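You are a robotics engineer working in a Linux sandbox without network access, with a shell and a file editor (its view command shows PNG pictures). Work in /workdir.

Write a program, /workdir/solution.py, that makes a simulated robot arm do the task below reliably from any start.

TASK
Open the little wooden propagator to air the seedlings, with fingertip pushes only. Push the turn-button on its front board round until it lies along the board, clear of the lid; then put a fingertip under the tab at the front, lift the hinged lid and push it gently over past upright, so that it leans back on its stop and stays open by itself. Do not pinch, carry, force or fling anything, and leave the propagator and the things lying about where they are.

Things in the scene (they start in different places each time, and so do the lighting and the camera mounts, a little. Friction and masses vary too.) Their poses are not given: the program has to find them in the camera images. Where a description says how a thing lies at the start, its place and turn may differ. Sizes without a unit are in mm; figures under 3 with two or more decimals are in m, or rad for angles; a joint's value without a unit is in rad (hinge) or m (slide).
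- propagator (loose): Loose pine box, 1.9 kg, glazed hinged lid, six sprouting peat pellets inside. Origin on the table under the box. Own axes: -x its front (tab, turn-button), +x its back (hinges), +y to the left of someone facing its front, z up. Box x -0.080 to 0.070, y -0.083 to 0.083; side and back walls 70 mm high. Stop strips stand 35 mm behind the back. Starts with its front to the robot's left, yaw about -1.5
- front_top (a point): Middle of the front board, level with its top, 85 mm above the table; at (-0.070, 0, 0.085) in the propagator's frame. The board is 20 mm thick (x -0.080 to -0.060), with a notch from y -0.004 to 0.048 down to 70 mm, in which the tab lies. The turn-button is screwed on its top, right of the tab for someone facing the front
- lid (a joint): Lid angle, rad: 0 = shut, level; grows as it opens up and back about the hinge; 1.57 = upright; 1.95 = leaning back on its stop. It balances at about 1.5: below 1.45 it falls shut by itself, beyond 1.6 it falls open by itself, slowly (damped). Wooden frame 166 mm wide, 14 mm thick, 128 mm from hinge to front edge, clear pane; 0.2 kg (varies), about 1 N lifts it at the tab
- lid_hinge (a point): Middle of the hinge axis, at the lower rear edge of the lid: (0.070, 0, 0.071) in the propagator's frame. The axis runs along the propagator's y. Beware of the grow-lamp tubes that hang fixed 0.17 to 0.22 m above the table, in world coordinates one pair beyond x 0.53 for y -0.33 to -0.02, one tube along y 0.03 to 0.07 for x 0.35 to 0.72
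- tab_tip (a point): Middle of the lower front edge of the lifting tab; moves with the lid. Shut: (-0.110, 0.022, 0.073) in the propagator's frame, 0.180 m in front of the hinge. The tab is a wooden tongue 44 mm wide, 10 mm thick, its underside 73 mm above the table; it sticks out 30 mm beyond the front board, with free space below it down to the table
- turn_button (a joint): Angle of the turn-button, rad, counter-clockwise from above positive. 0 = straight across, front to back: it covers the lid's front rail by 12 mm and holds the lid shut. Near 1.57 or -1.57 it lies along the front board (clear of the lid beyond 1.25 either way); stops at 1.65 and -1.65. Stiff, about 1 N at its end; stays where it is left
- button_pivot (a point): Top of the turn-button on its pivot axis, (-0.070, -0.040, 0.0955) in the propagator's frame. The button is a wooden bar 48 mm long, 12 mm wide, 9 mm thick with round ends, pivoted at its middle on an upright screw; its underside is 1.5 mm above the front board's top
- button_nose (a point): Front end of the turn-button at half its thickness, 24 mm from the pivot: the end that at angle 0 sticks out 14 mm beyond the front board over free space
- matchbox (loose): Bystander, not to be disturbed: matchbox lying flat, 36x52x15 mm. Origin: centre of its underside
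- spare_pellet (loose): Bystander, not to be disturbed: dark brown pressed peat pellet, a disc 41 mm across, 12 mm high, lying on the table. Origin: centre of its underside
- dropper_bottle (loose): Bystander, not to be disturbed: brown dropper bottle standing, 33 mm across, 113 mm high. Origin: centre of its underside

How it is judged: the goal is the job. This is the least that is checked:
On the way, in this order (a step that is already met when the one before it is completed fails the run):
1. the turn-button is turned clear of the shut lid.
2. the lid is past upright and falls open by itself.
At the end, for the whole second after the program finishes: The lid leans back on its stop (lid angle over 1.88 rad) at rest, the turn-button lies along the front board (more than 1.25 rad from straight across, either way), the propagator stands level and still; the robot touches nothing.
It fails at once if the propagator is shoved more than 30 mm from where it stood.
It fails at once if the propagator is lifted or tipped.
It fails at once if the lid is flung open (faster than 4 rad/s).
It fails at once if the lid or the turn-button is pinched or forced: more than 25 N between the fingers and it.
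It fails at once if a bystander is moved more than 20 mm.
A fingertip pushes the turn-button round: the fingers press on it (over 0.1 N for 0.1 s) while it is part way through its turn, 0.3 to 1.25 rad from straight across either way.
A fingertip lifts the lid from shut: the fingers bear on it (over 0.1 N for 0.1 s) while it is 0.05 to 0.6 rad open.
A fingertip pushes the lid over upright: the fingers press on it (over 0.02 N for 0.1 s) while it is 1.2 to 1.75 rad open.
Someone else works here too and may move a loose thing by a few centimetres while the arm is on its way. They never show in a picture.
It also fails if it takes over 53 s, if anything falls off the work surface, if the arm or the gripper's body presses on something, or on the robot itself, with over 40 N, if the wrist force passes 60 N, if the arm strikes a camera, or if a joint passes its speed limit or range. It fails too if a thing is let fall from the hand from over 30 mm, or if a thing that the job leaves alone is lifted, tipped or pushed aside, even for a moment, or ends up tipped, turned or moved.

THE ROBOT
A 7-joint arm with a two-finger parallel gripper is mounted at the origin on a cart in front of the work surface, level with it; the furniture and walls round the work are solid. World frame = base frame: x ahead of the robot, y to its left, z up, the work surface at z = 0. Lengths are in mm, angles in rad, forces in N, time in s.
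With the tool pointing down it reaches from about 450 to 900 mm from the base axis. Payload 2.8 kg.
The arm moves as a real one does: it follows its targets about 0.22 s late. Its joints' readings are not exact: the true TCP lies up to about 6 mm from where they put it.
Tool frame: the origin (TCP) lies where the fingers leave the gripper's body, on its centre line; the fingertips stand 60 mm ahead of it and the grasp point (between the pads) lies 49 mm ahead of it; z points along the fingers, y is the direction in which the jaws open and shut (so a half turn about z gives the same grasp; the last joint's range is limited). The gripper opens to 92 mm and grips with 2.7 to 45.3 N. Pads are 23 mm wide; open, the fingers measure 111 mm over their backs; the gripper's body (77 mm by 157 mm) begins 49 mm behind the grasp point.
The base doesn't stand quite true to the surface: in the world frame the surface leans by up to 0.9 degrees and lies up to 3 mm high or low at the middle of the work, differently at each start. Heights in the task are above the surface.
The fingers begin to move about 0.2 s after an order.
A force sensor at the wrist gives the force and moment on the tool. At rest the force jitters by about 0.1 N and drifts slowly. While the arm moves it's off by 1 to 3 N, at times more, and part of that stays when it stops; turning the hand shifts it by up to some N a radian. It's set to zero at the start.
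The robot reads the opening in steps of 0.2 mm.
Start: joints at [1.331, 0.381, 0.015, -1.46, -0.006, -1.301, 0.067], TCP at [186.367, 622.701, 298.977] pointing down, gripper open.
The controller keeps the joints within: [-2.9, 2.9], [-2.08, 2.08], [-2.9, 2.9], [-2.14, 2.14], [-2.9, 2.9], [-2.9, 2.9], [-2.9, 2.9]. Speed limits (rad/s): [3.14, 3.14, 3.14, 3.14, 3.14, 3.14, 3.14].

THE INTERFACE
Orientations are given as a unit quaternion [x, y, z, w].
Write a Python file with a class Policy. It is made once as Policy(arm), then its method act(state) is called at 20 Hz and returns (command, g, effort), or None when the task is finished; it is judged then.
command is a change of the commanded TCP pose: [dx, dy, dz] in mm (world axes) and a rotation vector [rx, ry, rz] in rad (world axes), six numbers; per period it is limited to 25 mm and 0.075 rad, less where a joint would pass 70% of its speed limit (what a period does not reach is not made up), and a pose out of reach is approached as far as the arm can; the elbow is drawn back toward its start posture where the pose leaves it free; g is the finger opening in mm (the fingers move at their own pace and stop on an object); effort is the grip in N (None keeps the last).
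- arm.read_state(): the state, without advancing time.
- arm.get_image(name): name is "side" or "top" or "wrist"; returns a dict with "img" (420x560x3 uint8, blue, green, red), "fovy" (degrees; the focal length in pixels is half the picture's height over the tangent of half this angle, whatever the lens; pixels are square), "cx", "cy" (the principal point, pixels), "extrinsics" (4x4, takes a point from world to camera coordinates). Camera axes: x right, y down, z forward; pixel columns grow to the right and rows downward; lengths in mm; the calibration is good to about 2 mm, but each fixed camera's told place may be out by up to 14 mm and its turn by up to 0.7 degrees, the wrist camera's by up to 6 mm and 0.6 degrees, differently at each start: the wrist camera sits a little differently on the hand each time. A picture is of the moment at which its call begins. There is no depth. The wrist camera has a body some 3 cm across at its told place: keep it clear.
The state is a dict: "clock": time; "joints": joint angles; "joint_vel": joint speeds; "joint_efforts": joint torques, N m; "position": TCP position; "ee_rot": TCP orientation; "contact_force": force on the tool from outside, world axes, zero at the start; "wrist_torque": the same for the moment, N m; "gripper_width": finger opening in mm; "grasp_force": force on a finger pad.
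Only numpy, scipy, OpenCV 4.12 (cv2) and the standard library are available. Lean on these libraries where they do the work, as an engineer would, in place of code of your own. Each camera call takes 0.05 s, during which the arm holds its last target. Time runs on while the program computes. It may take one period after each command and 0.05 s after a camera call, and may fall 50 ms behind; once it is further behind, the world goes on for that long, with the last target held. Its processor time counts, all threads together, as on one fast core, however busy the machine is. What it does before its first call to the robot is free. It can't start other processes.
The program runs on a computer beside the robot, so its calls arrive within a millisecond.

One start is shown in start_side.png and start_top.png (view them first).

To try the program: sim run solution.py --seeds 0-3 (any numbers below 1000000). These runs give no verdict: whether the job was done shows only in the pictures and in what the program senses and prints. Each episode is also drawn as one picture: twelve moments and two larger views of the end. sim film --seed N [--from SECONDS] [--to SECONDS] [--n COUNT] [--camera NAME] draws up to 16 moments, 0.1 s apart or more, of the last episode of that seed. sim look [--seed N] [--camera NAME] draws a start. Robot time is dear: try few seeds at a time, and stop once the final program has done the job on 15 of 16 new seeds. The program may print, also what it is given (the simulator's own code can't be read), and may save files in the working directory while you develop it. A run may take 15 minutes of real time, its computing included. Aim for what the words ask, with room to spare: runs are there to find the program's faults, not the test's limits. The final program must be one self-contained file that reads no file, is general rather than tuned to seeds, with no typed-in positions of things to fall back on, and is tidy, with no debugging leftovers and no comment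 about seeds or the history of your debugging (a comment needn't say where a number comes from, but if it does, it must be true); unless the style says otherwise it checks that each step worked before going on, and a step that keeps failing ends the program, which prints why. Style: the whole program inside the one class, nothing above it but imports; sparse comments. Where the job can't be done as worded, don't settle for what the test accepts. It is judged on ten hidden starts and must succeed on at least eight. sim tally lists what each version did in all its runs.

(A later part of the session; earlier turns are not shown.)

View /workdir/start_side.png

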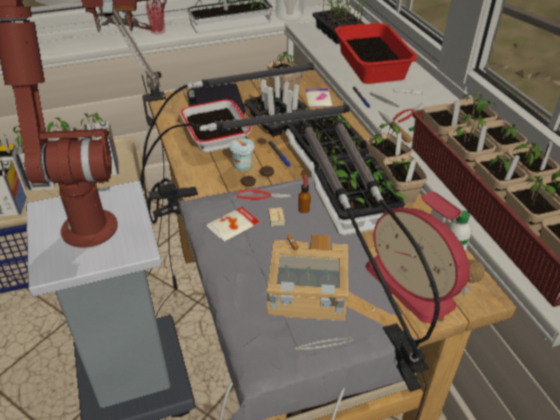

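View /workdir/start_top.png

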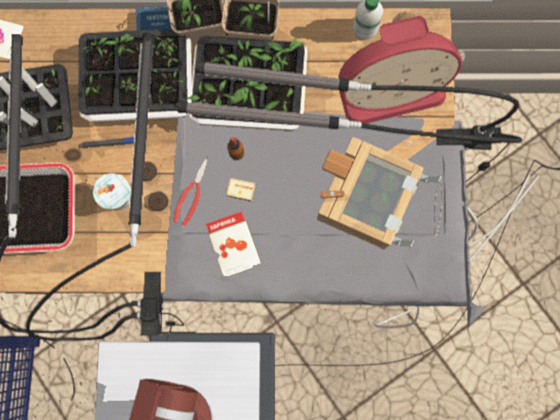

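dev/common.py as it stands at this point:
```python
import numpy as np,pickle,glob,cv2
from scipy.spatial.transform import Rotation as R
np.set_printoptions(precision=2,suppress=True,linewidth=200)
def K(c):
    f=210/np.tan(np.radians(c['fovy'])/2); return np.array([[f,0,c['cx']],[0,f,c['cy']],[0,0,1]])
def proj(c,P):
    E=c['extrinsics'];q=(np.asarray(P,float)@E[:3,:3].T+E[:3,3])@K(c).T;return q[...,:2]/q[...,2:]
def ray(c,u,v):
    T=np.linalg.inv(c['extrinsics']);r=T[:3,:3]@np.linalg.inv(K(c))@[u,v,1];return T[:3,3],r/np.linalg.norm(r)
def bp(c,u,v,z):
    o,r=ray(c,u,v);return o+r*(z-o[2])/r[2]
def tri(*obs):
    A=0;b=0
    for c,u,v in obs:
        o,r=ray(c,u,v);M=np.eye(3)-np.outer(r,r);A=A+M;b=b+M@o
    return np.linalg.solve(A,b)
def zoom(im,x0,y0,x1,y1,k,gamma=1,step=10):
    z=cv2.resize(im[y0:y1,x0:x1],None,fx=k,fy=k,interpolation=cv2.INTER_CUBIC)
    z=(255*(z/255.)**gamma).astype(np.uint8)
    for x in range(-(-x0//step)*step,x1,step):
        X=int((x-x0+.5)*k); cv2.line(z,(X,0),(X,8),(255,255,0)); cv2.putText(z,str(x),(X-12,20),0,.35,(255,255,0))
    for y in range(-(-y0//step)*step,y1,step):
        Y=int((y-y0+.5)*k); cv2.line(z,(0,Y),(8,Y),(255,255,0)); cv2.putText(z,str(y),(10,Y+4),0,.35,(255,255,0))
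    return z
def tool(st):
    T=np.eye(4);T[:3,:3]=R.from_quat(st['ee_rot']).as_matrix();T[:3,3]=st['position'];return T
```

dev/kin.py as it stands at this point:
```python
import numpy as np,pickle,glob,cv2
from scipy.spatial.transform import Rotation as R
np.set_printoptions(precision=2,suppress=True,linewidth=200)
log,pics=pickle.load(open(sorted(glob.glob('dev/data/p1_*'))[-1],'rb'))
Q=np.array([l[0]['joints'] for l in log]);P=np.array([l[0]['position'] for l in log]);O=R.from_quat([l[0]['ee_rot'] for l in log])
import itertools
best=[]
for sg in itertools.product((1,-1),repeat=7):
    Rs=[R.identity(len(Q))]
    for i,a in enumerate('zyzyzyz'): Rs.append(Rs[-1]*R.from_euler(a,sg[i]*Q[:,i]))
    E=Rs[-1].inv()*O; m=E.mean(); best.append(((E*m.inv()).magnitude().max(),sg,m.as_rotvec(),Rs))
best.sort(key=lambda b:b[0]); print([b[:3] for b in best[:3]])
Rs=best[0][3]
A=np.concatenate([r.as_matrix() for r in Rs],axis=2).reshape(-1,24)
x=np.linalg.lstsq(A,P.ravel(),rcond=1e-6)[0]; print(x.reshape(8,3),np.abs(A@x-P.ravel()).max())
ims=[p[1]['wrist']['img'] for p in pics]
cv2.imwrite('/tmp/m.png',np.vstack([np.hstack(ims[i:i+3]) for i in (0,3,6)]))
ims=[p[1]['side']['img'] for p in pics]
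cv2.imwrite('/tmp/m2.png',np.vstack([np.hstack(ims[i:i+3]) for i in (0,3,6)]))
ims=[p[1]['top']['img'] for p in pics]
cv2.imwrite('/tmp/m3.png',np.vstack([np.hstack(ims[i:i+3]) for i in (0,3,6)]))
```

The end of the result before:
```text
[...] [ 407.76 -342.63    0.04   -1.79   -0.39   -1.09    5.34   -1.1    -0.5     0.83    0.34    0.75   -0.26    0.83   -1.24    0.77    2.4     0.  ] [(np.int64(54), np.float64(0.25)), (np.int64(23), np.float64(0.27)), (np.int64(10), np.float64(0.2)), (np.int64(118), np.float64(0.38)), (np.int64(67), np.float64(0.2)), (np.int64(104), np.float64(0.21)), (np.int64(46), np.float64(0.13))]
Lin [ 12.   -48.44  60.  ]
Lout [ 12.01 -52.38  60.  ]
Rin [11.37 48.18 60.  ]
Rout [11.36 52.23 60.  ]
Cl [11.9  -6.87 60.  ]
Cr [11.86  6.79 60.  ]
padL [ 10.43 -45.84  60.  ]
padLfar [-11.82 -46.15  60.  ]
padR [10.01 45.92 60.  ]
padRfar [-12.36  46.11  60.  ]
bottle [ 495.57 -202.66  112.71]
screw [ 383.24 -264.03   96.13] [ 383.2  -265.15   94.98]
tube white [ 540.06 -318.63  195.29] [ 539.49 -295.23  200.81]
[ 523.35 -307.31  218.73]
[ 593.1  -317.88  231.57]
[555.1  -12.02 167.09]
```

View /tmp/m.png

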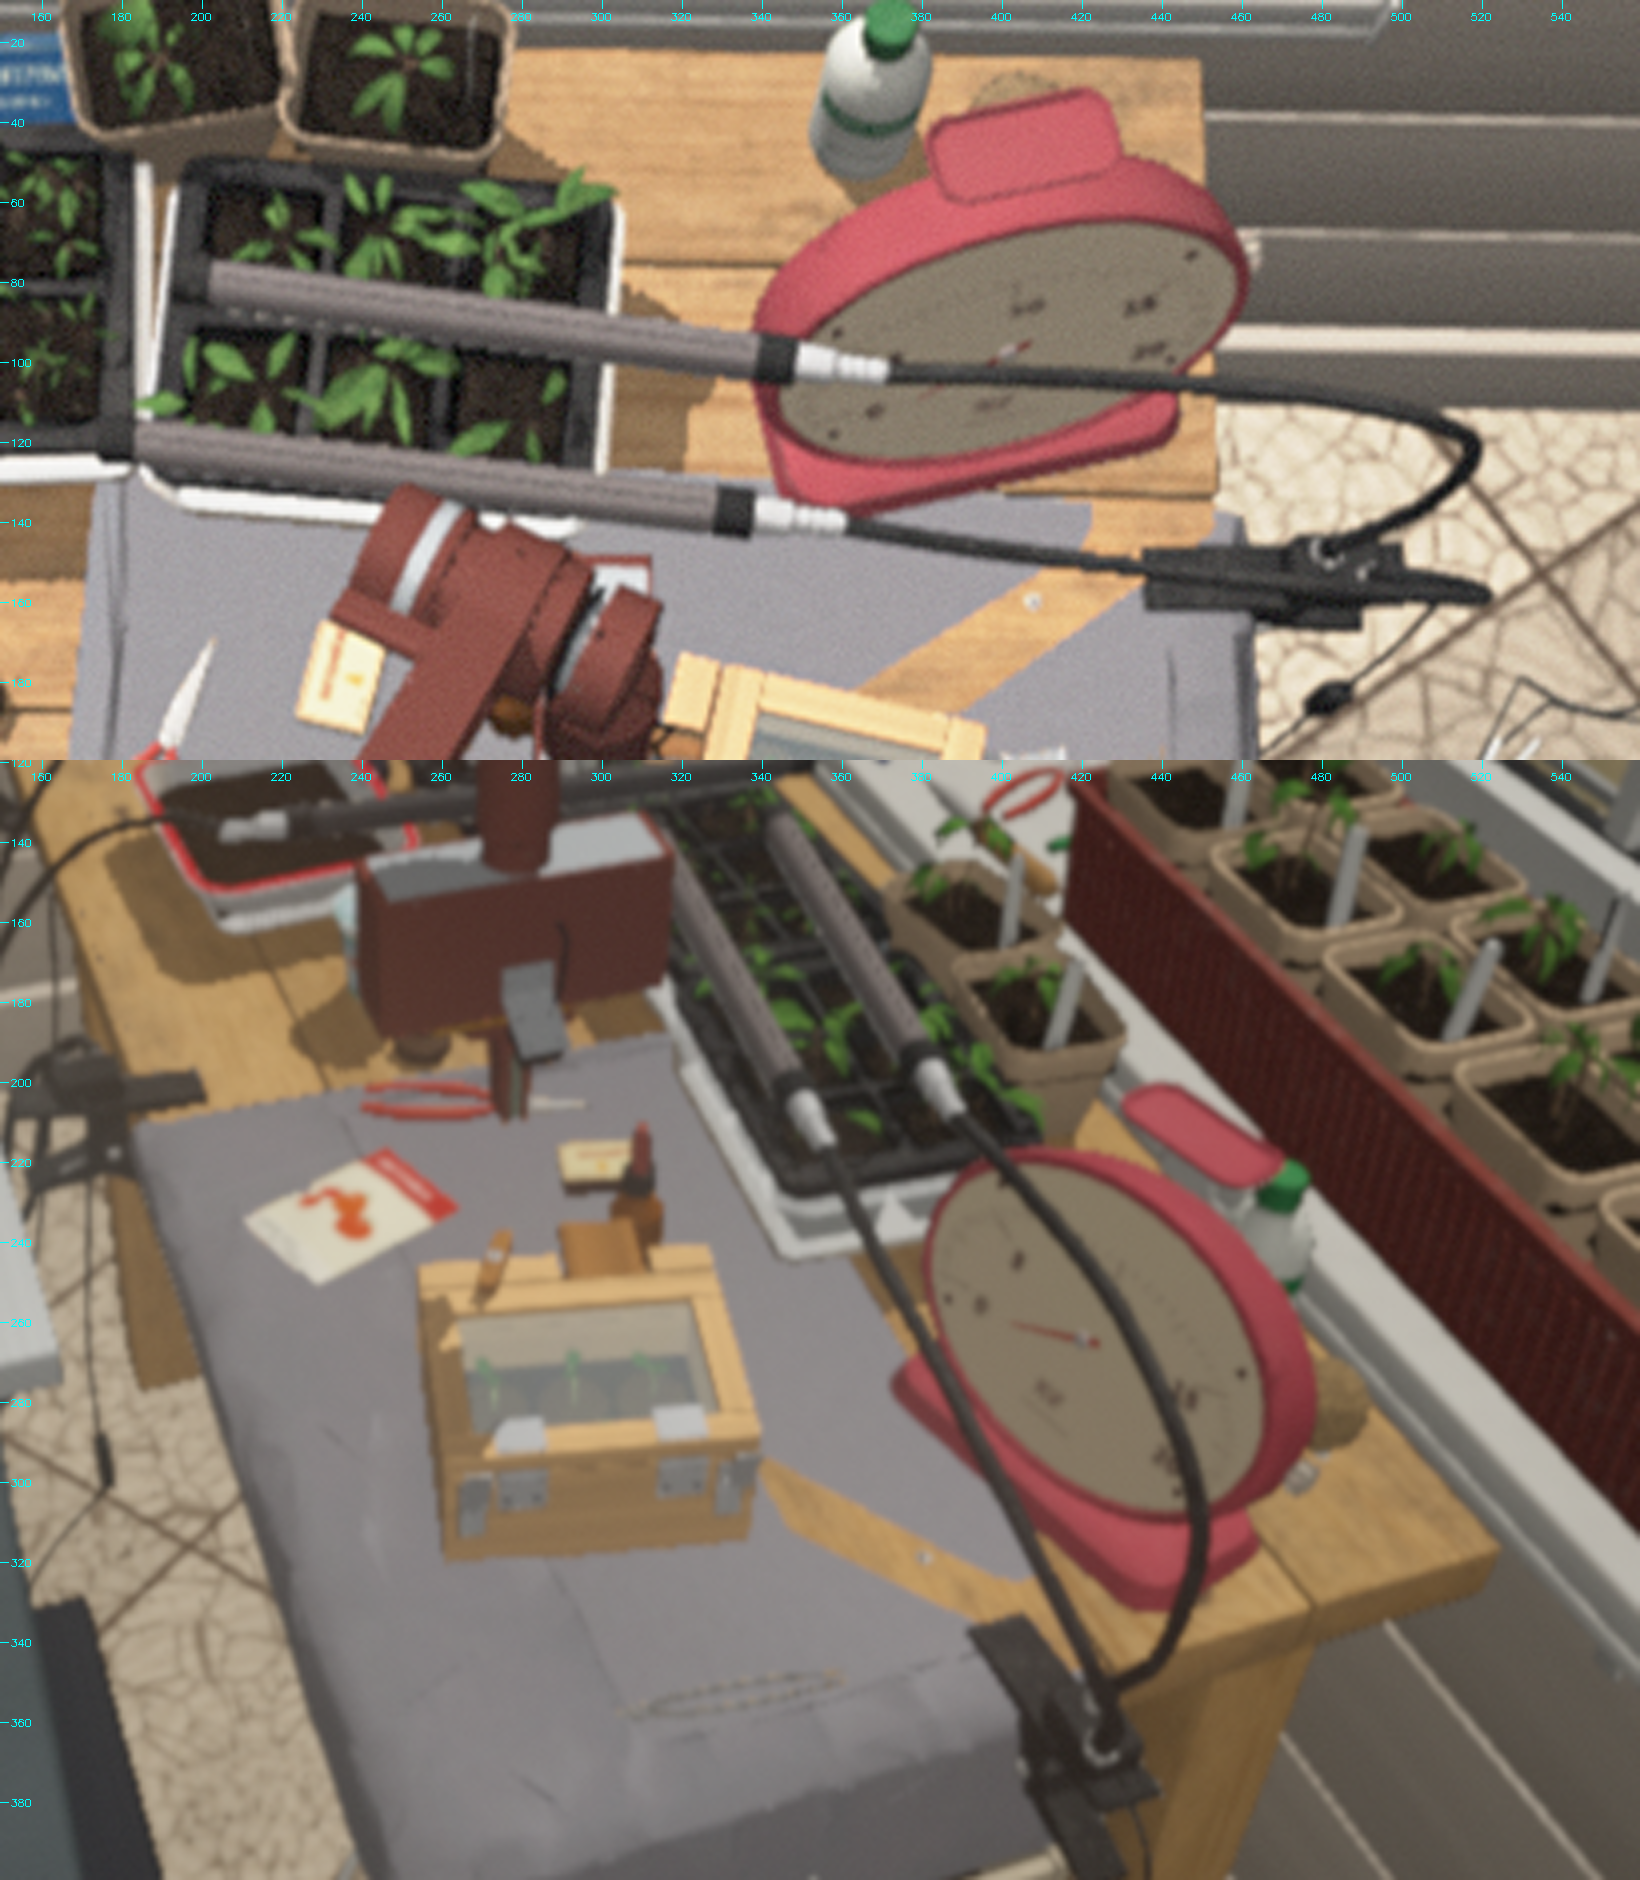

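```bash
cd /workdir; cat > solution.py <<'E'
import itertools

import cv2
import numpy as np
from scipy.ndimage import map_coordinates
from scipy.optimize import least_squares
from scipy.spatial.transform import Rotation


class Policy:
    """Opens the propagator with the shut fingers used as one fingertip.

    A pose is [x, y, z, tilt about x, tilt about y, yaw], in mm and rad. The hand's frame has
    its origin between the fingertips, x toward the wrist camera and z up toward the wrist.
    """

    PERIOD = 0.05
    UP = np.array([0, 0, 1.0, 0, 0, 0])
    FLIP = Rotation.from_euler("x", np.pi)
    FINGER_LENGTH = 60.0
    # Boxes round the hand as (centre, half size): fingers, body, bracket, camera, wrist, its joint.
    HAND = np.array([[(0, 0, 30), (12.3, 7.2, 30)], [(0, 0, 105), (26, 79, 47)],
                     [(-40, 0, 78), (15, 18, 22)], [(74, 15, 144), (20, 20, 20)],
                     [(0, 0, 205), (24, 24, 55)], [(0, 0, 295), (70, 70, 40)]])
    TIP_CORNERS = np.array([(x, y, 0) for x in (-12.3, 12.3) for y in (-7.2, 7.2)])
    # Fixed scenery as (end, end, radius): lamp tubes, their gooseneck, the seedling trays.
    SCENERY = [((555, -20, 195), (555, -330, 195), 25), ((340, 50, 195), (720, 50, 195), 28),
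               ((540, -330, 200), (515, -600, 190), 15), ((595, 0, 55), (595, -250, 55), 45)]
    SAFE_HEIGHT = 275.0

    # The propagator, in its own frame.
    TOP = 85.0
    HINGE = np.array([70.0, 0, 71])
    PIVOT = np.array([-70.0, -40, 95.5])
    # Edges of its top face as (end, end, direction away from the wood).
    EDGES = [((-76, 82.75), (66, 82.75), (0, 1)), ((-76, -82.75), (66, -82.75), (0, -1)),
             ((-34, 65.2), (44, 65.2), (0, -1)), ((-34, -65.2), (44, -65.2), (0, 1)),
             ((69.75, -24), (69.75, 24), (1, 0)), ((-38.5, -60), (-38.5, 60), (1, 0)),
             ((-79.75, 53), (-79.75, 79), (-1, 0)), ((-79.75, -79), (-79.75, -67), (-1, 0))]
    BUTTON_CLEAR = 1.38
    LID_ON_STOP = 1.9

    def __init__(self, arm):
        self.arm = arm
        self.state = None
        self.pose = None
        self.opening = 92.0
        self.camera_shift = np.zeros(3)
        self.survey_error = np.zeros(6)
        self.box = self.button = self.bottle = None
        self.steps = self.job()

    def act(self, state):
        self.state = state
        try:
            return next(self.steps), self.opening, 10.0
        except StopIteration:
            print("Done: the lid leans on its stop.")
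        except RuntimeError as error:
            print(f"Stopped at {state['clock']:.1f} s: {error}")
        return None

    # ---- The job

    def job(self):
        self.box = self.search_box(self.picture("top"), np.array([450.0, -200]), 400)
        yield from self.leave_start()
        for _ in range(5):
            yield from self.survey()
            if abs(self.button) < self.BUTTON_CLEAR:
                trouble = "the turn-button does not turn clear of the lid"
                yield from self.turn_button()
            else:
                trouble = "the lid does not stay open"
                if (yield from self.open_lid()):
                    return
            if self.state["clock"] > 41:
                break
        raise RuntimeError(trouble)

    def leave_start(self):
        """Draws in before rising or swinging round, as a desk lamp hangs over the start."""
        tool = Rotation.from_quat(self.state["ee_rot"])
        heading = tool.apply([1, 0, 0])
        self.pose = start = np.r_[self.fingertip(), 0, 0, np.arctan2(heading[1], heading[0])]
        bearing = np.arctan2(start[1], start[0])
        way = [start * [0.75, 0.75, 1, 1, 1, 1]]
        way += [[370 * np.cos(a), 370 * np.sin(a), 265, 0, 0, start[5] + a - bearing]
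                for a in np.linspace(bearing, 0, 10)]
        mount = self.picture("wrist")
        fingertips = self.place(start, [(12, s * (self.state["gripper_width"] / 2 + 4.5), 0)
                                        for s in (1, -1)])
        frames = []
        for i, command in enumerate(self.travel(way + [self.survey_pose()])):
            if i % 8 == 4 and len(frames) < 9:
                frames.append(self.arm.get_image("wrist")["img"])
            elif len(frames) == 9:
                self.opening = 0.0
            yield command
        self.calibrate(mount, fingertips, np.mean(frames, axis=0))

    def survey(self):
        """Finds the propagator, its button's angle and the bottle from well above."""
        for _ in range(3):
            yield from self.travel([self.survey_pose()])
            yield from self.settle()
            view = self.picture("wrist")
            aimed_at = self.box
            self.box = self.search_box(view, self.box[:2], 220)
            box, button = self.fit_box(view, self.box, spread=10.0)
            if box is not None and np.linalg.norm(box[:2] - aimed_at[:2]) < 45:
                self.bottle = self.find_bottle(view, box)
                self.box, self.button = box + self.survey_error, button
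                return
        raise RuntimeError("the wrist camera cannot make out the shut propagator")

    def look_close(self):
        """Refines the propagator's pose from just above it; False if it is no longer there."""
        yield from self.settle()
        box, button = self.fit_box(self.picture("wrist"), self.box, spread=3.0)
        if box is None:
            return False
        self.survey_error += box - self.box
        self.box, self.button = box, button
        return True

    def turn_button(self):
        attitude = self.plan_button()
        hover = self.button_paths(attitude)[0, 0] + 60 * self.UP
        yield from self.travel([self.above(hover), hover])
        seen = yield from self.look_close()
        raised = further = 0.0
        for _ in range(3):
            if not seen or abs(self.button) > self.BUTTON_CLEAR:
                break
            before = self.button
            path = self.button_paths(attitude, further)[0] + raised * self.UP
            yield from self.travel([path[0] + 35 * self.UP, path[0] + 14 * self.UP], 90)
            in_place = yield from self.move(path[:1], 20, 4)
            if in_place:
                yield from self.move(path[1:-1], 18, 6)
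                yield from self.pause(0.4)
            release = self.pose + path[-1] - path[-2] if in_place else self.pose
            yield from self.travel([release, release + 40 * self.UP, hover], 90)
            seen = yield from self.look_close()
            if not in_place:
                raised += 2.5
            elif abs(self.button - before) < 0.05 and abs(before) < 1:
                raised -= 2.0
            else:
                further += 1.5
        yield from self.travel([self.above(self.pose)])

    def open_lid(self):
        hook = self.plan_lift()
        hover = self.lift_paths(hook)[0, 0]
        yield from self.travel([self.above(hover), hover])
        if (yield from self.look_close()):
            path = self.lift_paths(hook)[0]
            yield from self.travel(path[:2], 80)
            if (yield from self.move(path[2:3], 30, 4)):
                yield from self.pause(0.2)
                if (yield from self.move(path[3:], 50, 5)):
                    return (yield from self.leave_lid())
                # The lid resists: set it down again the way it came up.
                reached = np.argmin(np.linalg.norm(path - self.pose, axis=1))
                yield from self.travel(path[reached:1:-1], 50)
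            yield from self.travel(path[1::-1], 60)
        yield from self.travel([self.above(self.pose)])
        return False

    def leave_lid(self):
        """Backs away from the lid and watches until it rests on its stop."""
        back = self.pose - np.r_[self.turn(self.box).apply([25, 0, -10]), 0, 0, 0]
        yield from self.pause(0.3)
        yield from self.travel([back, back + 70 * self.UP, self.survey_pose(40)], 170)
        angles = []
        for _ in range(6):
            yield from self.pause(0.5)
            angles.append(self.lid_angle(self.picture("wrist")))
            if len(angles) > 1 and min(angles[-2:]) > self.LID_ON_STOP and np.ptp(angles[-2:]) < 0.011:
                return True
            if angles[-1] < 0.3:
                return False
        raise RuntimeError(f"the lid is not at rest on its stop (seen at {angles[-1]:.2f} rad)")

    # ---- Motion

    def fingertip(self):
        tool = Rotation.from_quat(self.state["ee_rot"])
        return self.state["position"] + tool.apply([0, 0, self.FINGER_LENGTH])

    def command(self, pose):
        old, new = self.turn(self.pose), self.turn(pose)
        tcp = [0, 0, self.FINGER_LENGTH]
        shift = self.place(pose, tcp) - self.place(self.pose, tcp)
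        self.pose = pose
        return np.r_[shift, (new * old.inv()).as_rotvec()]

    def move(self, way, speed, force_limit):
        """Follows the poses at a mean speed; backs off and returns False on meeting a force."""
        way = np.vstack([self.pose, *way])
        legs = np.diff(way, axis=0)
        along = np.r_[0, np.cumsum(np.maximum(np.linalg.norm(legs[:, :3], axis=1),
                                              260 * np.linalg.norm(legs[:, 3:], axis=1)))]
        duration = max(along[-1] / speed, 0.06 * np.sqrt(along[-1]))
        u = np.linspace(0, 1, int(duration / self.PERIOD) + 2)
        poses = np.column_stack([np.interp(along[-1] * u * u * (3 - 2 * u), along, c) for c in way.T])
        rest = self.state["contact_force"]
        for i in range(1, len(poses)):
            if np.linalg.norm(self.state["contact_force"] - rest) > force_limit:
                for j in (3, 5, 7, 9):
                    yield self.command(poses[max(i - j, 0)])
                yield from self.pause(0.3)
                return False
            yield self.command(poses[i])
        return True

    def travel(self, way, speed=220):
        if not (yield from self.move(way, speed, 12)):
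            raise RuntimeError("the hand met something on its way")

    def pause(self, seconds):
        for _ in range(round(seconds / self.PERIOD)):
            yield np.zeros(6)

    def settle(self):
        """Lets the arm catch up, then takes out what it still falls short of its target."""
        yield from self.pause(0.55)
        short = self.pose[:3] - self.fingertip()
        if np.linalg.norm(short) > 15:
            raise RuntimeError("the arm does not reach its target")
        yield np.r_[short, 0, 0, 0]

    def above(self, pose):
        return pose + (self.SAFE_HEIGHT - pose[2]) * self.UP

    def survey_pose(self, x=-65):
        return self.to_world(np.array([x, 10, 360, 0.15, 0, np.pi / 2]))

    # ---- Geometry and planning

    @staticmethod
    def turn(pose):
        angles = np.asarray(pose, float)[..., 3:]
        return Rotation.from_rotvec(angles * [1, 1, 0]) * Rotation.from_rotvec(angles * [0, 0, 1])

    def place(self, pose, points):
        return self.turn(pose).apply(points) + pose[:3]

    def to_world(self, poses):
        """Takes hand poses from the propagator's frame to the world."""
        flat = poses.reshape(-1, 6)
        angles = Rotation.from_euler("z", self.box[5]).apply(flat[:, 3:]) + [0, 0, self.box[5]]
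        return np.c_[self.place(self.box, flat[:, :3]), angles].reshape(poses.shape)

    @staticmethod
    def line(a, b, step):
        return np.linspace(a, b, int(np.linalg.norm(np.subtract(a, b)) / step) + 2)

    def tip_corners(self, poses):
        return self.TIP_CORNERS @ self.turn(poses).as_matrix().transpose(0, 2, 1)

    def gap(self, poses, points, parts, radii=0.0):
        """For each hand pose, the least distance between the given parts and the points."""
        local = np.float32((points - poses[:, None, :3]) @ self.turn(poses).as_matrix())
        gaps = []
        for centre, half in np.float32(parts):
            out = np.maximum(np.abs(local - centre) - half, 0)
            gaps.append((np.sqrt(np.einsum("ijk,ijk->ij", out, out)) - radii).min(axis=1))
        return np.min(gaps, axis=0)

    def obstacle_room(self, poses):
        rods = list(self.SCENERY)
        if self.bottle is not None:
            x, y = self.bottle
            rods += [((x, y, 10), (x, y, 65), 21), ((x, y, 80), (x, y, 108), 16)]
        balls = np.array([(*p, r) for a, b, r in rods for p in self.line(a, b, r)])
        return self.gap(poses, balls[:, :3], self.HAND, balls[:, 3])

    def reach_room(self, poses):
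        """Rough room in mm before the elbow or last joint hits its limit or the wrist straightens."""
        hand = self.turn(poses)
        axis = hand.apply([0, 0, 1])
        wrist = end = poses[:, :3] + 295 * axis - [0, 0, 210.6]
        for _ in range(3):
            span = np.linalg.norm(end, axis=1)
            pitch = np.arcsin(end[:, 2] / span) - np.arccos(span / 971.5)
            bearing = np.arctan2(end[:, 1], end[:, 0])
            forearm = Rotation.from_euler("yz", np.c_[-pitch, bearing]).apply([1, 0, 0])
            across = np.cross(axis, forearm)
            bent = np.linalg.norm(across, axis=1)
            across /= bent[:, None]
            end = wrist + 40 * across
        twist = np.arccos(np.clip(np.sum(across * hand.apply([0, 1, 0]), axis=1), -1, 1))
        twist = np.maximum(twist, np.abs(poses[:, 5] - bearing))
        return np.min([span - 467, 100 * (bent - 0.25), 100 * (2.7 - twist)], axis=0)

    def best(self, paths, penalty, task):
        """Index of the path with most room, the way down to it included; enough room is enough."""
        entry = np.linspace(paths[:, 0], paths[:, 0] * (1 - self.UP) + self.SAFE_HEIGHT * self.UP, 5)
        paths = np.concatenate([entry[1:].swapaxes(0, 1), paths], axis=1)
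        reach = self.reach_room(paths.reshape(-1, 6)).reshape(len(paths), -1).min(axis=1)
        room = np.minimum(reach, 22)
        for poses in paths.swapaxes(0, 1):
            fit = room > 4
            if fit.any():
                room[fit] = np.minimum(room[fit], self.obstacle_room(poses[fit]))
        if room.max() <= 4:
            raise RuntimeError(f"there is no room to {task}")
        return np.argmax(np.where(room > 4, room - penalty, -np.inf))

    def button_outline(self, angle, z):
        side = self.line((-18, 6, z), (18, 6, z), 1.5)
        arc = [(-18 - 6 * np.sin(a), 6 * np.cos(a), z) for a in np.linspace(0, np.pi, 14)]
        half = np.vstack([side, arc])
        pose = np.r_[self.PIVOT[:2], 0, 0, 0, angle]
        return self.place(pose, np.vstack([half, half * [-1, -1, 1]]))

    def button_paths(self, attitudes, further=0.0):
        """Per attitude: beside the button's nose, round with it just over the board, and off it."""
        sense = 1.0 if self.button > 0 else -1.0
        poses = np.c_[np.zeros((len(attitudes), 3)), attitudes]
        height = self.TOP + 3 - self.tip_corners(poses)[:, :, 2].min(axis=1)
        path = []
        for angle in np.linspace(self.button, sense * 1.52, 10):
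            nose = -np.array([np.cos(angle), np.sin(angle), 0])
            push = sense * np.array([np.sin(angle), -np.cos(angle), 0])
            outline = np.vstack([self.button_outline(angle, z) for z in (92.5, 95.5)])
            poses[:, :3] = self.PIVOT + 21 * nose - 30 * push
            poses[:, 2] = height
            for _ in range(5):
                poses[:, :3] += self.gap(poses, outline, self.HAND[:1])[:, None] * push
            push = np.r_[push, 0, 0, 0]
            if not path:
                path.append(poses - 5 * push)
            path.append(poses + further * push)
        path.append(poses - 6 * push)
        return self.to_world(np.stack(path, axis=1))

    def plan_button(self):
        """A near-upright hand attitude that keeps a flat of the fingertip to the front board."""
        leans = [(0, 0)] + [(-t * np.sin(a), t * np.cos(a)) for t in (0.1, 0.17, 0.24, 0.31)
                            for a in np.arange(12) * np.pi / 6]
        attitudes = np.array([(*lean, yaw * np.pi / 2) for lean in leans for yaw in range(-1, 3)])
        slope = np.ptp(self.tip_corners(np.c_[attitudes * 0, attitudes])[:, :, 2], axis=1)
        attitudes, slope = attitudes[slope < 4.5], slope[slope < 4.5]
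        # The camera sees the propagator best from over the lid.
        penalty = 1.5 * slope + 2 * np.abs(attitudes[:, 2])
        paths = self.button_paths(attitudes)[:, ::2]
        return attitudes[[self.best(paths, penalty, "push the turn-button")]]

    def hooks(self):
        """Hand poses in the propagator's frame with a slanted fingertip under the tab, clear of it."""
        tilt, side, yaw = np.array(list(itertools.product(
            (0.45, 0.55, 0.65, 0.75), np.radians(np.arange(-90, 91, 15)),
            np.radians(np.arange(-90, 181, 22.5))))).T
        lean = np.c_[-np.cos(side), np.sin(side)]
        poses = np.c_[np.zeros((len(yaw), 3)), -tilt * lean[:, 1], tilt * lean[:, 0], yaw]
        corners = self.tip_corners(poses)
        weight = np.exp(-np.einsum("ijk,ik->ij", corners[:, :, :2], lean) / 2)
        leading = np.einsum("ijk,ij->ik", corners, weight / weight.sum(axis=1)[:, None])
        poses[:, 0] = np.minimum(-98 - leading[:, 0], -86 - corners[:, :, 0].max(axis=1))
        poses[:, 1] = 22 + 11 * np.clip(2 * lean[:, 1], -1, 1) - leading[:, 1]
        poses[:, 2] = 60 - corners[:, :, 2].max(axis=1)
        rim = [(-80, 0, 73), (-110, 0, 73), (-110, 44, 73), (-80, 44, 73)]
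        tab = np.vstack([self.line(a, b, 2.5) for a, b in zip(rim, rim[1:])])
        for _ in range(20):
            tight = self.gap(poses, tab, self.HAND[:1]) < 5
            poses[tight, 2] -= 2
        board = np.vstack([self.line((-80, -83, self.TOP), (-80, 83, self.TOP), 8), tab + [0, 0, 10],
                           self.button_outline(self.button, self.PIVOT[2])[::4]])
        corners += poses[:, None, :3]
        inside = np.minimum(corners[:, :, 0] + 110, 22 - np.abs(corners[:, :, 1] - 22)).max(axis=1)
        good = (~tight & (inside > 9) & (corners[:, :, 2].min(axis=1) > 24)
                & (self.gap(poses, board, self.HAND[1:]) > 8))
        penalty = 3 * np.abs(side) + 15 * np.abs(tilt - 0.7) + np.abs(yaw)
        return poses[good], penalty[good]

    def lift_paths(self, hooks):
        """Per hook: in along the fingers, then round the hinge, easing further under the tab."""
        axis = np.c_[self.turn(hooks).apply([0, 0, 1]), np.zeros((len(hooks), 3))]
        path = [hooks + 80 * axis + 20 * self.UP, hooks + 55 * axis, hooks]
        corners = self.tip_corners(hooks)
        for angle in np.linspace(0, 1.8, 19):
            eased = np.clip((angle - 0.1) / 0.9, 0, 1)
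            on_lid = np.empty((len(hooks), 3))
            on_lid[:, :2] = (1 - eased) * hooks[:, :2] + eased * np.array([-93, 22])
            lid = Rotation.from_euler("y", angle)
            on_lid[:, 2] = 73 - (corners @ lid.apply([0, 0, 1])).max(axis=1)
            path.append(np.c_[lid.apply(on_lid - self.HINGE) + self.HINGE, hooks[:, 3:]])
        return self.to_world(np.stack(path, axis=1))

    def plan_lift(self):
        hooks, penalty = self.hooks()
        paths = self.lift_paths(hooks)[:, [0, 1, 2, 3, 5, 7, 9, 11, 14, 17, 21]]
        return hooks[[self.best(paths, penalty, "get a fingertip under the tab")]]

    # ---- Vision

    def picture(self, name):
        view = dict(self.arm.get_image(name))
        focal = view["img"].shape[0] / 2 / np.tan(np.radians(view["fovy"]) / 2)
        view["K"] = np.array([[focal, 0, view["cx"]], [0, focal, view["cy"]], [0, 0, 1]])
        view["E"] = np.array(view["extrinsics"])[:3]
        view["bgr"] = view["img"].astype(np.float32)
        view["clear"] = np.ones(view["img"].shape[:2], np.uint8)
        if name == "wrist":
            view["E"][:, 3] += self.camera_shift
            pose = np.r_[self.fingertip(), self.pose[3:]]
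            fingers = [(14, -9, -1), (14, 9, -1), (14, 12, 58), (14, -12, 58)]
            outline = np.int32(self.project(view, self.place(pose, fingers)))
            cv2.fillConvexPoly(view["clear"], outline, 0)
            view["clear"][outline[:, 1].max() - 5:] = 0
        blue, green, red = cv2.split(cv2.GaussianBlur(view["bgr"], (0, 0), 0.8))
        view["wood"] = np.minimum(red - blue, 2 * (green - blue))
        view["red"] = (red - green) / (red + green + 10)
        return view

    @staticmethod
    def project(view, points, shift=0.0):
        rays = (points @ view["E"][:, :3].T + view["E"][:, 3] + shift) @ view["K"].T
        return rays[..., :2] / rays[..., 2:]

    @staticmethod
    def eye(view):
        return -view["E"][:, :3].T @ view["E"][:, 3]

    @staticmethod
    def sample(view, image, pixels):
        """Image values at the pixels; NaN outside the picture and behind the hand."""
        image = np.where(view["clear"], image, np.nan)
        return map_coordinates(image, [pixels[..., 1], pixels[..., 0]], order=1, cval=np.nan)

    def calibrate(self, view, fingertips, blend):
        """Places the wrist camera on the hand by the open fingertips, sharp in a blend of pictures."""
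        redness = (blend[..., 2] - blend[..., 1]) / (blend[..., 2] + blend[..., 1] + 1)
        level = (np.median(redness[:200]) + np.median(redness[385:, :60])) / 2
        mask = cv2.morphologyEx(np.uint8(redness > level), cv2.MORPH_OPEN, np.ones((3, 3)))
        labels = cv2.connectedComponents(mask, connectivity=4)[1]
        hand = np.isin(labels, labels[380][mask[380] > 0])
        seen = []
        for u, v in np.int32(self.project(view, fingertips)):
            window = hand[v - 35:v + 40, u - 45:u + 45]
            top = np.argmax(window.sum(axis=1) >= 6)
            rows, columns = np.nonzero(window[top + 1:top + 8])
            if top == 0 or not 50 < len(rows) < 150:
                raise RuntimeError("the wrist camera cannot make out the fingertips")
            seen.append((u - 45 + np.polyfit(rows + 1.5, columns, 1)[1], v - 35 + top - 0.5))
        self.camera_shift = least_squares(
            lambda shift: (self.project(view, fingertips, shift) - seen).ravel(), np.zeros(3)).x

    def search_box(self, view, centre, span):
        """Rough pose: matches the propagator's wooden top to the view flattened at its height."""
        step, half = 2.5, 50
        axis = np.arange(-span, span, step)
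        x, y = np.meshgrid(centre[0] + axis, centre[1] + axis)
        wood = self.sample(view, view["wood"], self.project(view, np.dstack([x, y, x * 0 + self.TOP])))
        wood = np.float32(np.nan_to_num(np.clip(wood, 10, 70), nan=25))
        x, y = np.meshgrid(*[np.arange(-half, half + 1) * step] * 2)
        frame = (np.abs(x + 5) < 75) & (np.abs(y) < 83) & ~((np.abs(x - 6) < 44) & (np.abs(y) < 65))
        shape = np.float32(frame | ((np.abs(x + 95) < 15) & (np.abs(y - 22) < 22)))
        found = []
        for yaw in -1.5 + np.arange(-0.8, 0.81, 0.04):
            spin = cv2.getRotationMatrix2D((half, half), -np.degrees(yaw), 1)
            scores = cv2.matchTemplate(wood, cv2.warpAffine(shape, spin, shape.shape), cv2.TM_CCOEFF_NORMED)
            _, score, _, (i, j) = cv2.minMaxLoc(scores)
            found.append((score, centre[0] + axis[i + half], centre[1] + axis[j + half], 0, 0, 0, yaw))
        if max(found)[0] < 0.4:
            raise RuntimeError("the propagator is not in the picture")
        return np.array(max(found)[1:])

    def fit_box(self, view, guess, spread):
        """Exact pose from the edges that stand against the background, and the button's angle."""
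        model = np.array([(*p, self.TOP, *n, 0) for a, b, n in self.EDGES for p in self.line(a, b, 3)])
        facing = (self.turn(guess).inv().apply(self.eye(view) - guess[:3]) - model[:, :3]) * model[:, 3:]
        points, outward = np.hsplit(model[facing.sum(axis=1) < 0], 2)
        pivot = self.place(guess, self.PIVOT)
        box = guess
        for reach in (8, 4, 2):
            def pixels(pose, offset=0.0):
                return self.project(view, self.place(pose, points + offset * outward))

            def misfit(pose):
                return np.r_[(pixels(pose) - edge)[found].__mul__(normal[found]).sum(axis=1),
                             (self.place(pose, self.PIVOT) - pivot) / spread,
                             pose[3:5] / 0.01, (pose[5] - guess[5]) / 0.03]

            per_mm = pixels(box, 1.0) - pixels(box)
            normal = per_mm / np.linalg.norm(per_mm, axis=1)[:, None]
            scan = pixels(box) + np.linspace(-reach, reach, 65)[:, None, None] * per_mm
            fall = (self.sample(view, view["wood"], scan - normal)
                    - self.sample(view, view["wood"], scan + normal))
            visible = ~np.isnan(fall).any(axis=0)
            fall = np.nan_to_num(fall)
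            edge = scan[fall.argmax(axis=0), np.arange(len(points))]
            found = visible & (fall.max(axis=0) > 15)
            box = least_squares(misfit, box, loss="cauchy", x_scale=[1, 1, 1, 0.01, 0.01, 0.01]).x
        agrees = found & (np.abs(np.sum((pixels(box) - edge) * normal, axis=1)) < 1.2)
        button, contrast = self.button_angle(view, box)
        if agrees.sum() < 0.6 * visible.sum() or contrast < 0.05:
            return None, None
        return box, button

    def button_angle(self, view, box):
        """Angle at which the bar is reddest against its surroundings, and that contrast."""
        along = np.r_[-20:-6:1.5, 7:21:1.5]
        level = self.PIVOT[2] - 2
        bar = np.array([(x, y, level) for x in along for y in np.linspace(-5, 5, 7)])
        beside = np.array([(x, y, level) for x in along for y in (-10, -8.5, -7, 7, 8.5, 10)])
        angles = np.arange(-1.7, 1.7, 0.01)
        spins = Rotation.from_euler("z", angles).as_matrix().transpose(0, 2, 1)
        redness = []
        for points in (bar, beside):
            world = self.place(box, (points @ spins + self.PIVOT * [1, 1, 0]).reshape(-1, 3))
            values = self.sample(view, view["red"], self.project(view, world))
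            redness.append(np.ma.masked_invalid(values.reshape(len(angles), -1)).mean(axis=1))
        contrast = (redness[0] - redness[1]).filled(0)
        return angles[contrast.argmax()], contrast.max()

    def find_bottle(self, view, box):
        """The bottle's place, by its amber body, black collar and red bulb; None if out of view."""
        blue, green, red = cv2.split(view["bgr"])
        grey = np.median(view["bgr"])
        amber = (green > 1.9 * blue) & (red > 1.35 * green)
        black = red < 0.6 * grey
        bulb = (red > 1.45 * green) & (green < 1.5 * blue)
        x, y = np.meshgrid(np.arange(-300, -60, 2.5), np.arange(-180, 220, 2.5))
        feet = self.place(box, np.c_[x.ravel(), y.ravel(), np.zeros(x.size)])
        toward = self.eye(view) - feet
        bearing = np.arctan2(toward[:, 1], toward[:, 0]) + np.linspace(-1.5, 1.5, 7)[:, None]
        score = 1.0
        for colour, radius, z in ((amber, 14.5, 55), (black & ~amber, 9, 80), (bulb, 3, 112)):
            ring = np.dstack([radius * np.cos(bearing), radius * np.sin(bearing), z + 0 * bearing])
            values = self.sample(view, np.float32(colour), self.project(view, feet + ring))
            score = score * np.nan_to_num(values).mean(axis=0)
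        if score.max() < 0.15:
            return None
        near = np.linalg.norm(feet - feet[score.argmax()], axis=1) < 8
        return np.average(feet[near, :2], axis=0, weights=score[near]) + self.survey_error[:2]

    def lid_angle(self, view):
        """Angle at which the outline of the lid's frame and tab best fits the picture."""
        edges = [((-56, s * 83, 78), (10, s * 83, 78), (0, s, 0)) for s in (1, -1)]
        edges += [((-108, 22 + s * 22, 78), (-62, 22 + s * 22, 78), (0, s, 0)) for s in (1, -1)]
        edges += [((-110, 3, 83), (-110, 41, 83), (-1, 0, 0)), ((-58, -80, 85), (-58, -5, 85), (-1, 0, 0))]
        model = np.array([(*p, *n) for a, b, n in edges for p in self.line(a, b, 3)])
        angles = np.arange(0, 2.1, 0.01)
        spins = Rotation.from_euler("y", angles).as_matrix().transpose(0, 2, 1)
        wood = []
        for offset in (-2.0, 2.0):
            points = (model[:, :3] + offset * model[:, 3:] - self.HINGE) @ spins + self.HINGE
            world = self.place(self.box - self.survey_error, points.reshape(-1, 3))
            wood.append(self.sample(view, view["wood"], self.project(view, world)).reshape(len(angles), -1))
        return angles[np.nan_to_num(np.clip(wood[0] - wood[1], -40, 40)).mean(axis=1).argmax()]
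E
sed -i 's/(pixels(pose) - edge)\[found\].__mul__(normal\[found\]).sum(axis=1)/np.sum((pixels(pose) - edge) * normal, axis=1)[found]/' solution.py
cd dev; cat > t_top.py <<'E'
from common import *
import sys,time;sys.path.insert(0,'..')
from solution import Policy
d=pickle.load(open(glob.glob('data/p0_*')[0],'rb'))
class A:
    def get_image(s,n): return dict(d['top'],img=s.img)
a=A();p=Policy(a);out=[];B=[]
for i in [1,2,3,4,5,6]+list(range(9,29)):
    a.img=cv2.imread(f'../pics/look_{i}.png');t=time.time();v=p.picture('top');b=p.search_box(v,np.array([450.,-200]),400);print(i,b,time.time()-t);B.append(b)
    im=a.img.copy()
    for e in p.EDGES:
        q=p.project(v,p.place(b,[(*e[0],85),(*e[1],85)])).round().astype(int);cv2.line(im,tuple(q[0]),tuple(q[1]),(255,0,0))
    out.append(im[110:300,220:460])
cv2.imwrite('/tmp/m.png',np.vstack([np.hstack(out[i:i+6]) for i in range(0,24,6)]));print(np.min(B,0),np.max(B,0))
E
python3 t_top.py
cat > t_plan.py <<'E'
from common import *
import sys,time;sys.path.insert(0,'..')
from solution import Policy
rng=np.random.default_rng(0);p=Policy(None);N=int(sys.argv[1]);bad=0
for k in range(N):
    p.box=np.array([rng.uniform(345,470),rng.uniform(-390,-270),0,0,0,-1.5+rng.uniform(-.5,.5)])
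    if p.place(p.box,[[x,83,0] for x in(-80,70)])[:,0].max()>575: continue
    while True:
        b=np.array([rng.uniform(-200,-110),rng.uniform(-80,110),0])
        dt=np.hypot(max(-110-b[0],0),max(abs(b[1]-22)-22,0))
        if dt>40 and b[0]<-122 and p.place(p.box,b)[0]<530: break
    p.bottle=p.place(p.box,b)[:2] if k%2 else None
    p.button=rng.uniform(-.5,.5);s=f'{p.box[[0,1,5]]} {b[:2] if k%2 else None}'
    t=time.time()
    try:
        a=p.plan_button();P=p.button_paths(a)[0];s+=f' btn {a[0]} {p.obstacle_room(P).min():.0f} {p.reach_room(P).min():.0f} t{time.time()-t:.2f}'
    except RuntimeError as e: s+=' BTN FAIL'
    p.button=1.5;t=time.time()
    try:
        h=p.plan_lift();P=p.lift_paths(h)[0];s+=f' lift {h[0]} {p.obstacle_room(P).min():.0f} {p.reach_room(P).min():.0f} t{time.time()-t:.2f}'
    except RuntimeError as e: s+=' LIFT FAIL'
    print(s)
E
OMP_NUM_THREADS=1 python3 t_plan.py 70
```

View /tmp/m.png

```text
1 [ 402.5  -282.5     0.      0.      0.     -1.62] 0.12278628349304199
2 [ 417.5  -370.      0.      0.      0.     -1.62] 0.13189125061035156
3 [ 397.5  -367.5     0.      0.      0.     -1.22] 0.10623812675476074
4 [ 385.  -317.5    0.     0.     0.    -1.3] 0.10181188583374023
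5 [ 345.   -375.      0.      0.      0.     -1.62] 0.10268282890319824
6 [ 350.   -355.      0.      0.      0.     -1.34] 0.10601806640625
9 [ 360.  -295.     0.     0.     0.    -1.9] 0.09738969802856445
10 [ 355.   -337.5     0.      0.      0.     -1.82] 0.12385749816894531
11 [ 345.   -337.5     0.      0.      0.     -1.58] 0.10500645637512207
12 [ 427.5  -407.5     0.      0.      0.     -1.54] 0.11475539207458496
13 [ 392.5  -365.      0.      0.      0.     -1.22] 0.10021591186523438
14 [ 425.   -402.5     0.      0.      0.     -1.98] 0.10384774208068848
15 [ 422.5 -340.     0.     0.     0.    -1.3] 0.10252904891967773
16 [ 432.5  -380.      0.      0.      0.     -1.18] 0.108978271484375
17 [ 355.  -377.5    0.     0.     0.    -1.5] 0.10155344009399414
18 [ 422.5  -357.5     0.      0.      0.     -1.98] 0.09429144859313965
19 [ 400.   -327.5     0.      0.      0.     -1.62] 0.09534001350402832
20 [ 355.   -375.      0.      0.      0.     -1.62] 0.1043245792388916
21 [ 380.   -362.5     0.      0.      0.     -1.62] 0.10167503356933594
22 [ 382.5  -355.      0.      0.      0.     -2.06] 0.09925150871276855
23 [ 430.   -380.      0.      0.      0.     -1.82] 0.09598851203918457
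24 [ 412.5 -352.5    0.     0.     0.    -1.5] 0.10065627098083496
25 [ 437.5  -395.      0.      0.      0.     -1.58] 0.1120908260345459
26 [ 387.5  -377.5     0.      0.      0.     -1.62] 0.1081094741821289
27 [ 415.  -342.5    0.     0.     0.    -1.5] 0.09750723838806152
28 [ 367.5  -302.5     0.      0.      0.     -1.74] 0.10627365112304688
[ 345.   -407.5     0.      0.      0.     -2.06] [ 437.5  -282.5     0.      0.      0.     -1.18]
[ 424.62 -357.63   -1.96] None btn [0.09 0.05 0.  ] 16 21 t0.11 LIFT FAIL
[ 348.54 -375.09   -1.33] [-165.47  109.47] btn [-0.    0.24 -1.57] 93 30 t0.07 LIFT FAIL
[ 430.69 -311.94   -1.31] None btn [-0.24  0.    0.  ] 37 24 t0.07 LIFT FAIL
[ 410.67 -352.77   -1.51] [-167.8    28.59] btn [-0.17  0.    0.  ] 27 32 t0.08 LIFT FAIL
[ 419.29 -349.45   -1.61] None btn [-0.1  0.   0. ] 43 27 t0.08 LIFT FAIL
[ 443.39 -361.28   -1.12] [-194.73  -16.14] btn [0. 0. 0.] 39 24 t0.08 LIFT FAIL
[ 401.29 -294.44   -1.77] None btn [-0.17  0.    0.  ] 28 21 t0.07 LIFT FAIL
[ 356.34 -320.36   -1.7 ] [-139.52  -42.09] btn [-0.31  0.    0.  ] 13 15 t0.07 LIFT FAIL
[ 390.64 -377.34   -1.37] None btn [-0.17  0.    0.  ] 86 18 t0.07 LIFT FAIL
[ 463.62 -334.79   -1.24] [-155.23   20.57] btn [0. 0. 0.] 30 22 t0.08 LIFT FAIL
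[ 396.83 -301.86   -1.29] None btn [-0.    0.31 -1.57] 122 29 t0.07 LIFT FAIL
[ 346.84 -286.36   -1.02] [-179.09   72.36] BTN FAIL LIFT FAIL
[ 378.27 -325.33   -1.56] None btn [-0.31  0.    0.  ] 53 25 t0.07 LIFT FAIL
[ 439.74 -328.47   -1.07] [-194.05   79.85] btn [-0.   0.1  0. ] 64 29 t0.08 LIFT FAIL
[ 388.04 -338.36   -1.03] None btn [-0.    0.17  0.  ] 109 20 t0.08 lift [-108.4    38.78   38.7    -0.53   -0.14    0.  ] 11 8 t0.11
[ 456.01 -362.9    -1.88] [-149.56  -25.2 ] btn [ 0.17 -0.    1.57] 10 12 t0.09 LIFT FAIL
[ 447.27 -314.82   -1.04] None btn [-0.   0.1  0. ] 61 27 t0.08 LIFT FAIL
[ 451.04 -372.54   -1.59] [-125.32  -78.11] btn [0. 0. 0.] 8 45 t0.09 LIFT FAIL
[ 354.83 -311.69   -1.73] None btn [-0.31  0.    0.  ] 58 17 t0.07 LIFT FAIL
[ 453.1  -382.86   -1.62] [-161.32   12.88] btn [0. 0. 0.] 21 50 t0.07 LIFT FAIL
[ 441.96 -352.94   -1.73] None btn [0. 0. 0.] 19 32 t0.07 LIFT FAIL
[ 384.49 -368.07   -1.12] [-132.66   83.53] btn [-0.    0.17  0.  ] 38 35 t0.07 LIFT FAIL
[ 362.66 -309.59   -1.29] None btn [-0.    0.31 -1.57] 149 11 t0.07 lift [-108.72   39.23   31.59   -0.43   -0.12    0.  ] 8 23 t0.10
[ 415.18 -320.6    -1.81] [-152.66   19.45] btn [-0.1  0.   0. ] 19 31 t0.07 LIFT FAIL
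[ 441.58 -272.61   -1.41] [-171.23  -44.37] btn [-0.15  0.09  0.  ] 27 24 t0.08 LIFT FAIL
[ 369.39 -320.68   -1.4 ] None btn [-0.    0.31 -1.57] 133 15 t0.08 LIFT FAIL
[ 393.51 -382.45   -1.27] [-192.1    -4.93] btn [-0.   0.1  0. ] 46 27 t0.07 LIFT FAIL
[ 404.04 -280.49   -1.23] None btn [-0.    0.31 -1.57] 115 23 t0.07 LIFT FAIL
[ 424.26 -330.41   -1.84] [-191.65   29.96] btn [0. 0. 0.] 18 19 t0.07 LIFT FAIL
[ 446.02 -331.34   -1.01] None btn [-0.17  0.    0.  ] 57 19 t0.07 LIFT FAIL
[ 405.16 -292.38   -1.4 ] [-141.04   93.6 ] btn [-0.    0.31 -1.57] 71 23 t0.08 LIFT FAIL
[ 449.37 -344.18   -1.67] None btn [0.09 0.05 0.  ] 25 19 t0.08 LIFT FAIL
[ 355.85 -304.99   -1.21] [-128.3   -37.19] BTN FAIL lift [-108.4    38.78   38.7    -0.53   -0.14    0.  ] 11 14 t0.10
[ 397.18 -325.03   -1.89] None btn [-0.17  0.    0.  ] 25 37 t0.07 LIFT FAIL
[ 451.48 -373.33   -1.3 ] [-126.1   106.55] btn [0. 0. 0.] 48 35 t0.09 LIFT FAIL
[ 398.01 -272.44   -1.03] None btn [-0.    0.31 -1.57] 121 22 t0.08 LIFT FAIL
[ 404.52 -286.35   -1.3 ] [-173.55   65.85] btn [-0.    0.31 -1.57] 71 24 t0.09 LIFT FAIL
[ 356.73 -343.03   -1.93] None btn [-0.24  0.    0.  ] 48 35 t0.10 LIFT FAIL
[ 418.29 -375.28   -1.07] [-138.44   76.52] btn [-0.1  0.   0. ] 23 20 t0.10 LIFT FAIL
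[ 417.92 -385.17   -1.29] None btn [0. 0. 0.] 74 19 t0.09 LIFT FAIL
[ 446.66 -270.36   -1.65] [-184.61   -5.58] btn [-0.    0.17  0.  ] 22 18 t0.08 LIFT FAIL
[ 399.9  -319.39   -1.87] None btn [-0.09  0.05  0.  ] 31 22 t0.09 LIFT FAIL
[ 386.24 -276.76   -1.8 ] [-153.9   -75.44] btn [-0.24  0.    0.  ] 28 21 t0.09 LIFT FAIL
[ 455.43 -295.29   -1.44] None btn [-0.   0.1  0. ] 23 26 t0.12 LIFT FAIL
[ 434.12 -303.99   -1.35] [-144.98  -65.99] btn [-0.24  0.    0.  ] 21 29 t0.09 LIFT FAIL
[ 416.8  -342.7    -1.01] None btn [-0.   0.1  0. ] 91 23 t0.08 LIFT FAIL
[ 457.64 -348.99   -1.76] [-157.11  -31.33] btn [ 0.17 -0.    0.  ] 8 9 t0.09 LIFT FAIL
[ 347.24 -320.4    -1.81] None btn [-0.31  0.    0.  ] 58 22 t0.09 LIFT FAIL
[ 438.59 -312.76   -1.27] [-192.55  -12.98] btn [-0.05  0.09  0.  ] 44 19 t0.09 LIFT FAIL
[ 398.34 -385.13   -1.81] None btn [0. 0. 0.] 52 20 t0.09 LIFT FAIL
[ 430.09 -289.57   -1.24] [-137.79   93.47] btn [-0.    0.24 -1.57] 65 32 t0.08 LIFT FAIL
[ 367.38 -300.21   -1.91] None btn [-0.24  0.    0.  ] 39 25 t0.08 LIFT FAIL
[ 462.24 -378.63   -2.  ] [-152.45  -36.96] BTN FAIL LIFT FAIL
[ 366.26 -320.74   -1.46] None btn [-0.    0.31 -1.57] 134 12 t0.07 LIFT FAIL
[ 421.78 -306.72   -1.41] [-158.34  -25.51] btn [-0.15  0.09  0.  ] 25 25 t0.08 LIFT FAIL
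[ 431.91 -306.51   -1.8 ] None btn [-0.   0.1  0. ] 15 23 t0.09 LIFT FAIL
[ 364.52 -304.61   -1.16] [-185.17   86.62] btn [-0.    0.31 -1.57] 93 14 t0.11 LIFT FAIL
[ 351.03 -366.21   -1.36] None btn [-0.    0.24 -1.57] 149 24 t0.07 lift [-108.72   39.23   31.59   -0.43   -0.12    0.  ] 9 46 t0.12
[ 446.94 -363.95   -1.92] [-150.41  -43.55] btn [ 0.17 -0.    1.57] 12 14 t0.09 LIFT FAIL
[ 441.66 -291.45   -1.6 ] None btn [-0.05  0.09  0.  ] 21 24 t0.09 LIFT FAIL
[ 417.11 -326.66   -1.64] [-149.75   -6.41] btn [-0.09  0.05  0.  ] 22 22 t0.09 LIFT FAIL
[ 418.99 -349.16   -1.7 ] None btn [-0.1  0.   0. ] 30 33 t0.08 LIFT FAIL
[ 392.85 -322.11   -1.01] [-161.48   80.17] btn [-0.    0.24 -1.57] 73 27 t0.09 LIFT FAIL
[ 454.4  -277.     -1.74] None btn [0.05 0.09 0.  ] 5 12 t0.08 LIFT FAIL
[ 466.45 -282.28   -1.04] [-177.63   97.51] btn [-0.   0.1  0. ] 40 28 t0.09 LIFT FAIL
[ 441.69 -329.89   -1.82] None btn [0.09 0.05 0.  ] 12 16 t0.08 LIFT FAIL
[ 346.72 -337.93   -1.24] [-186.29  -42.13] btn [-0.    0.31 -1.57] 52 21 t0.08 lift [-108.4    38.78   38.7    -0.53   -0.14    0.  ] 13 18 t0.11
[ 409.02 -366.65   -1.22] None btn [-0.   0.1  0. ] 90 28 t0.08 LIFT FAIL
[ 363.43 -356.3    -1.27] [-148.86   90.99] btn [-0.    0.24 -1.57] 71 26 t0.09 LIFT FAIL
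```

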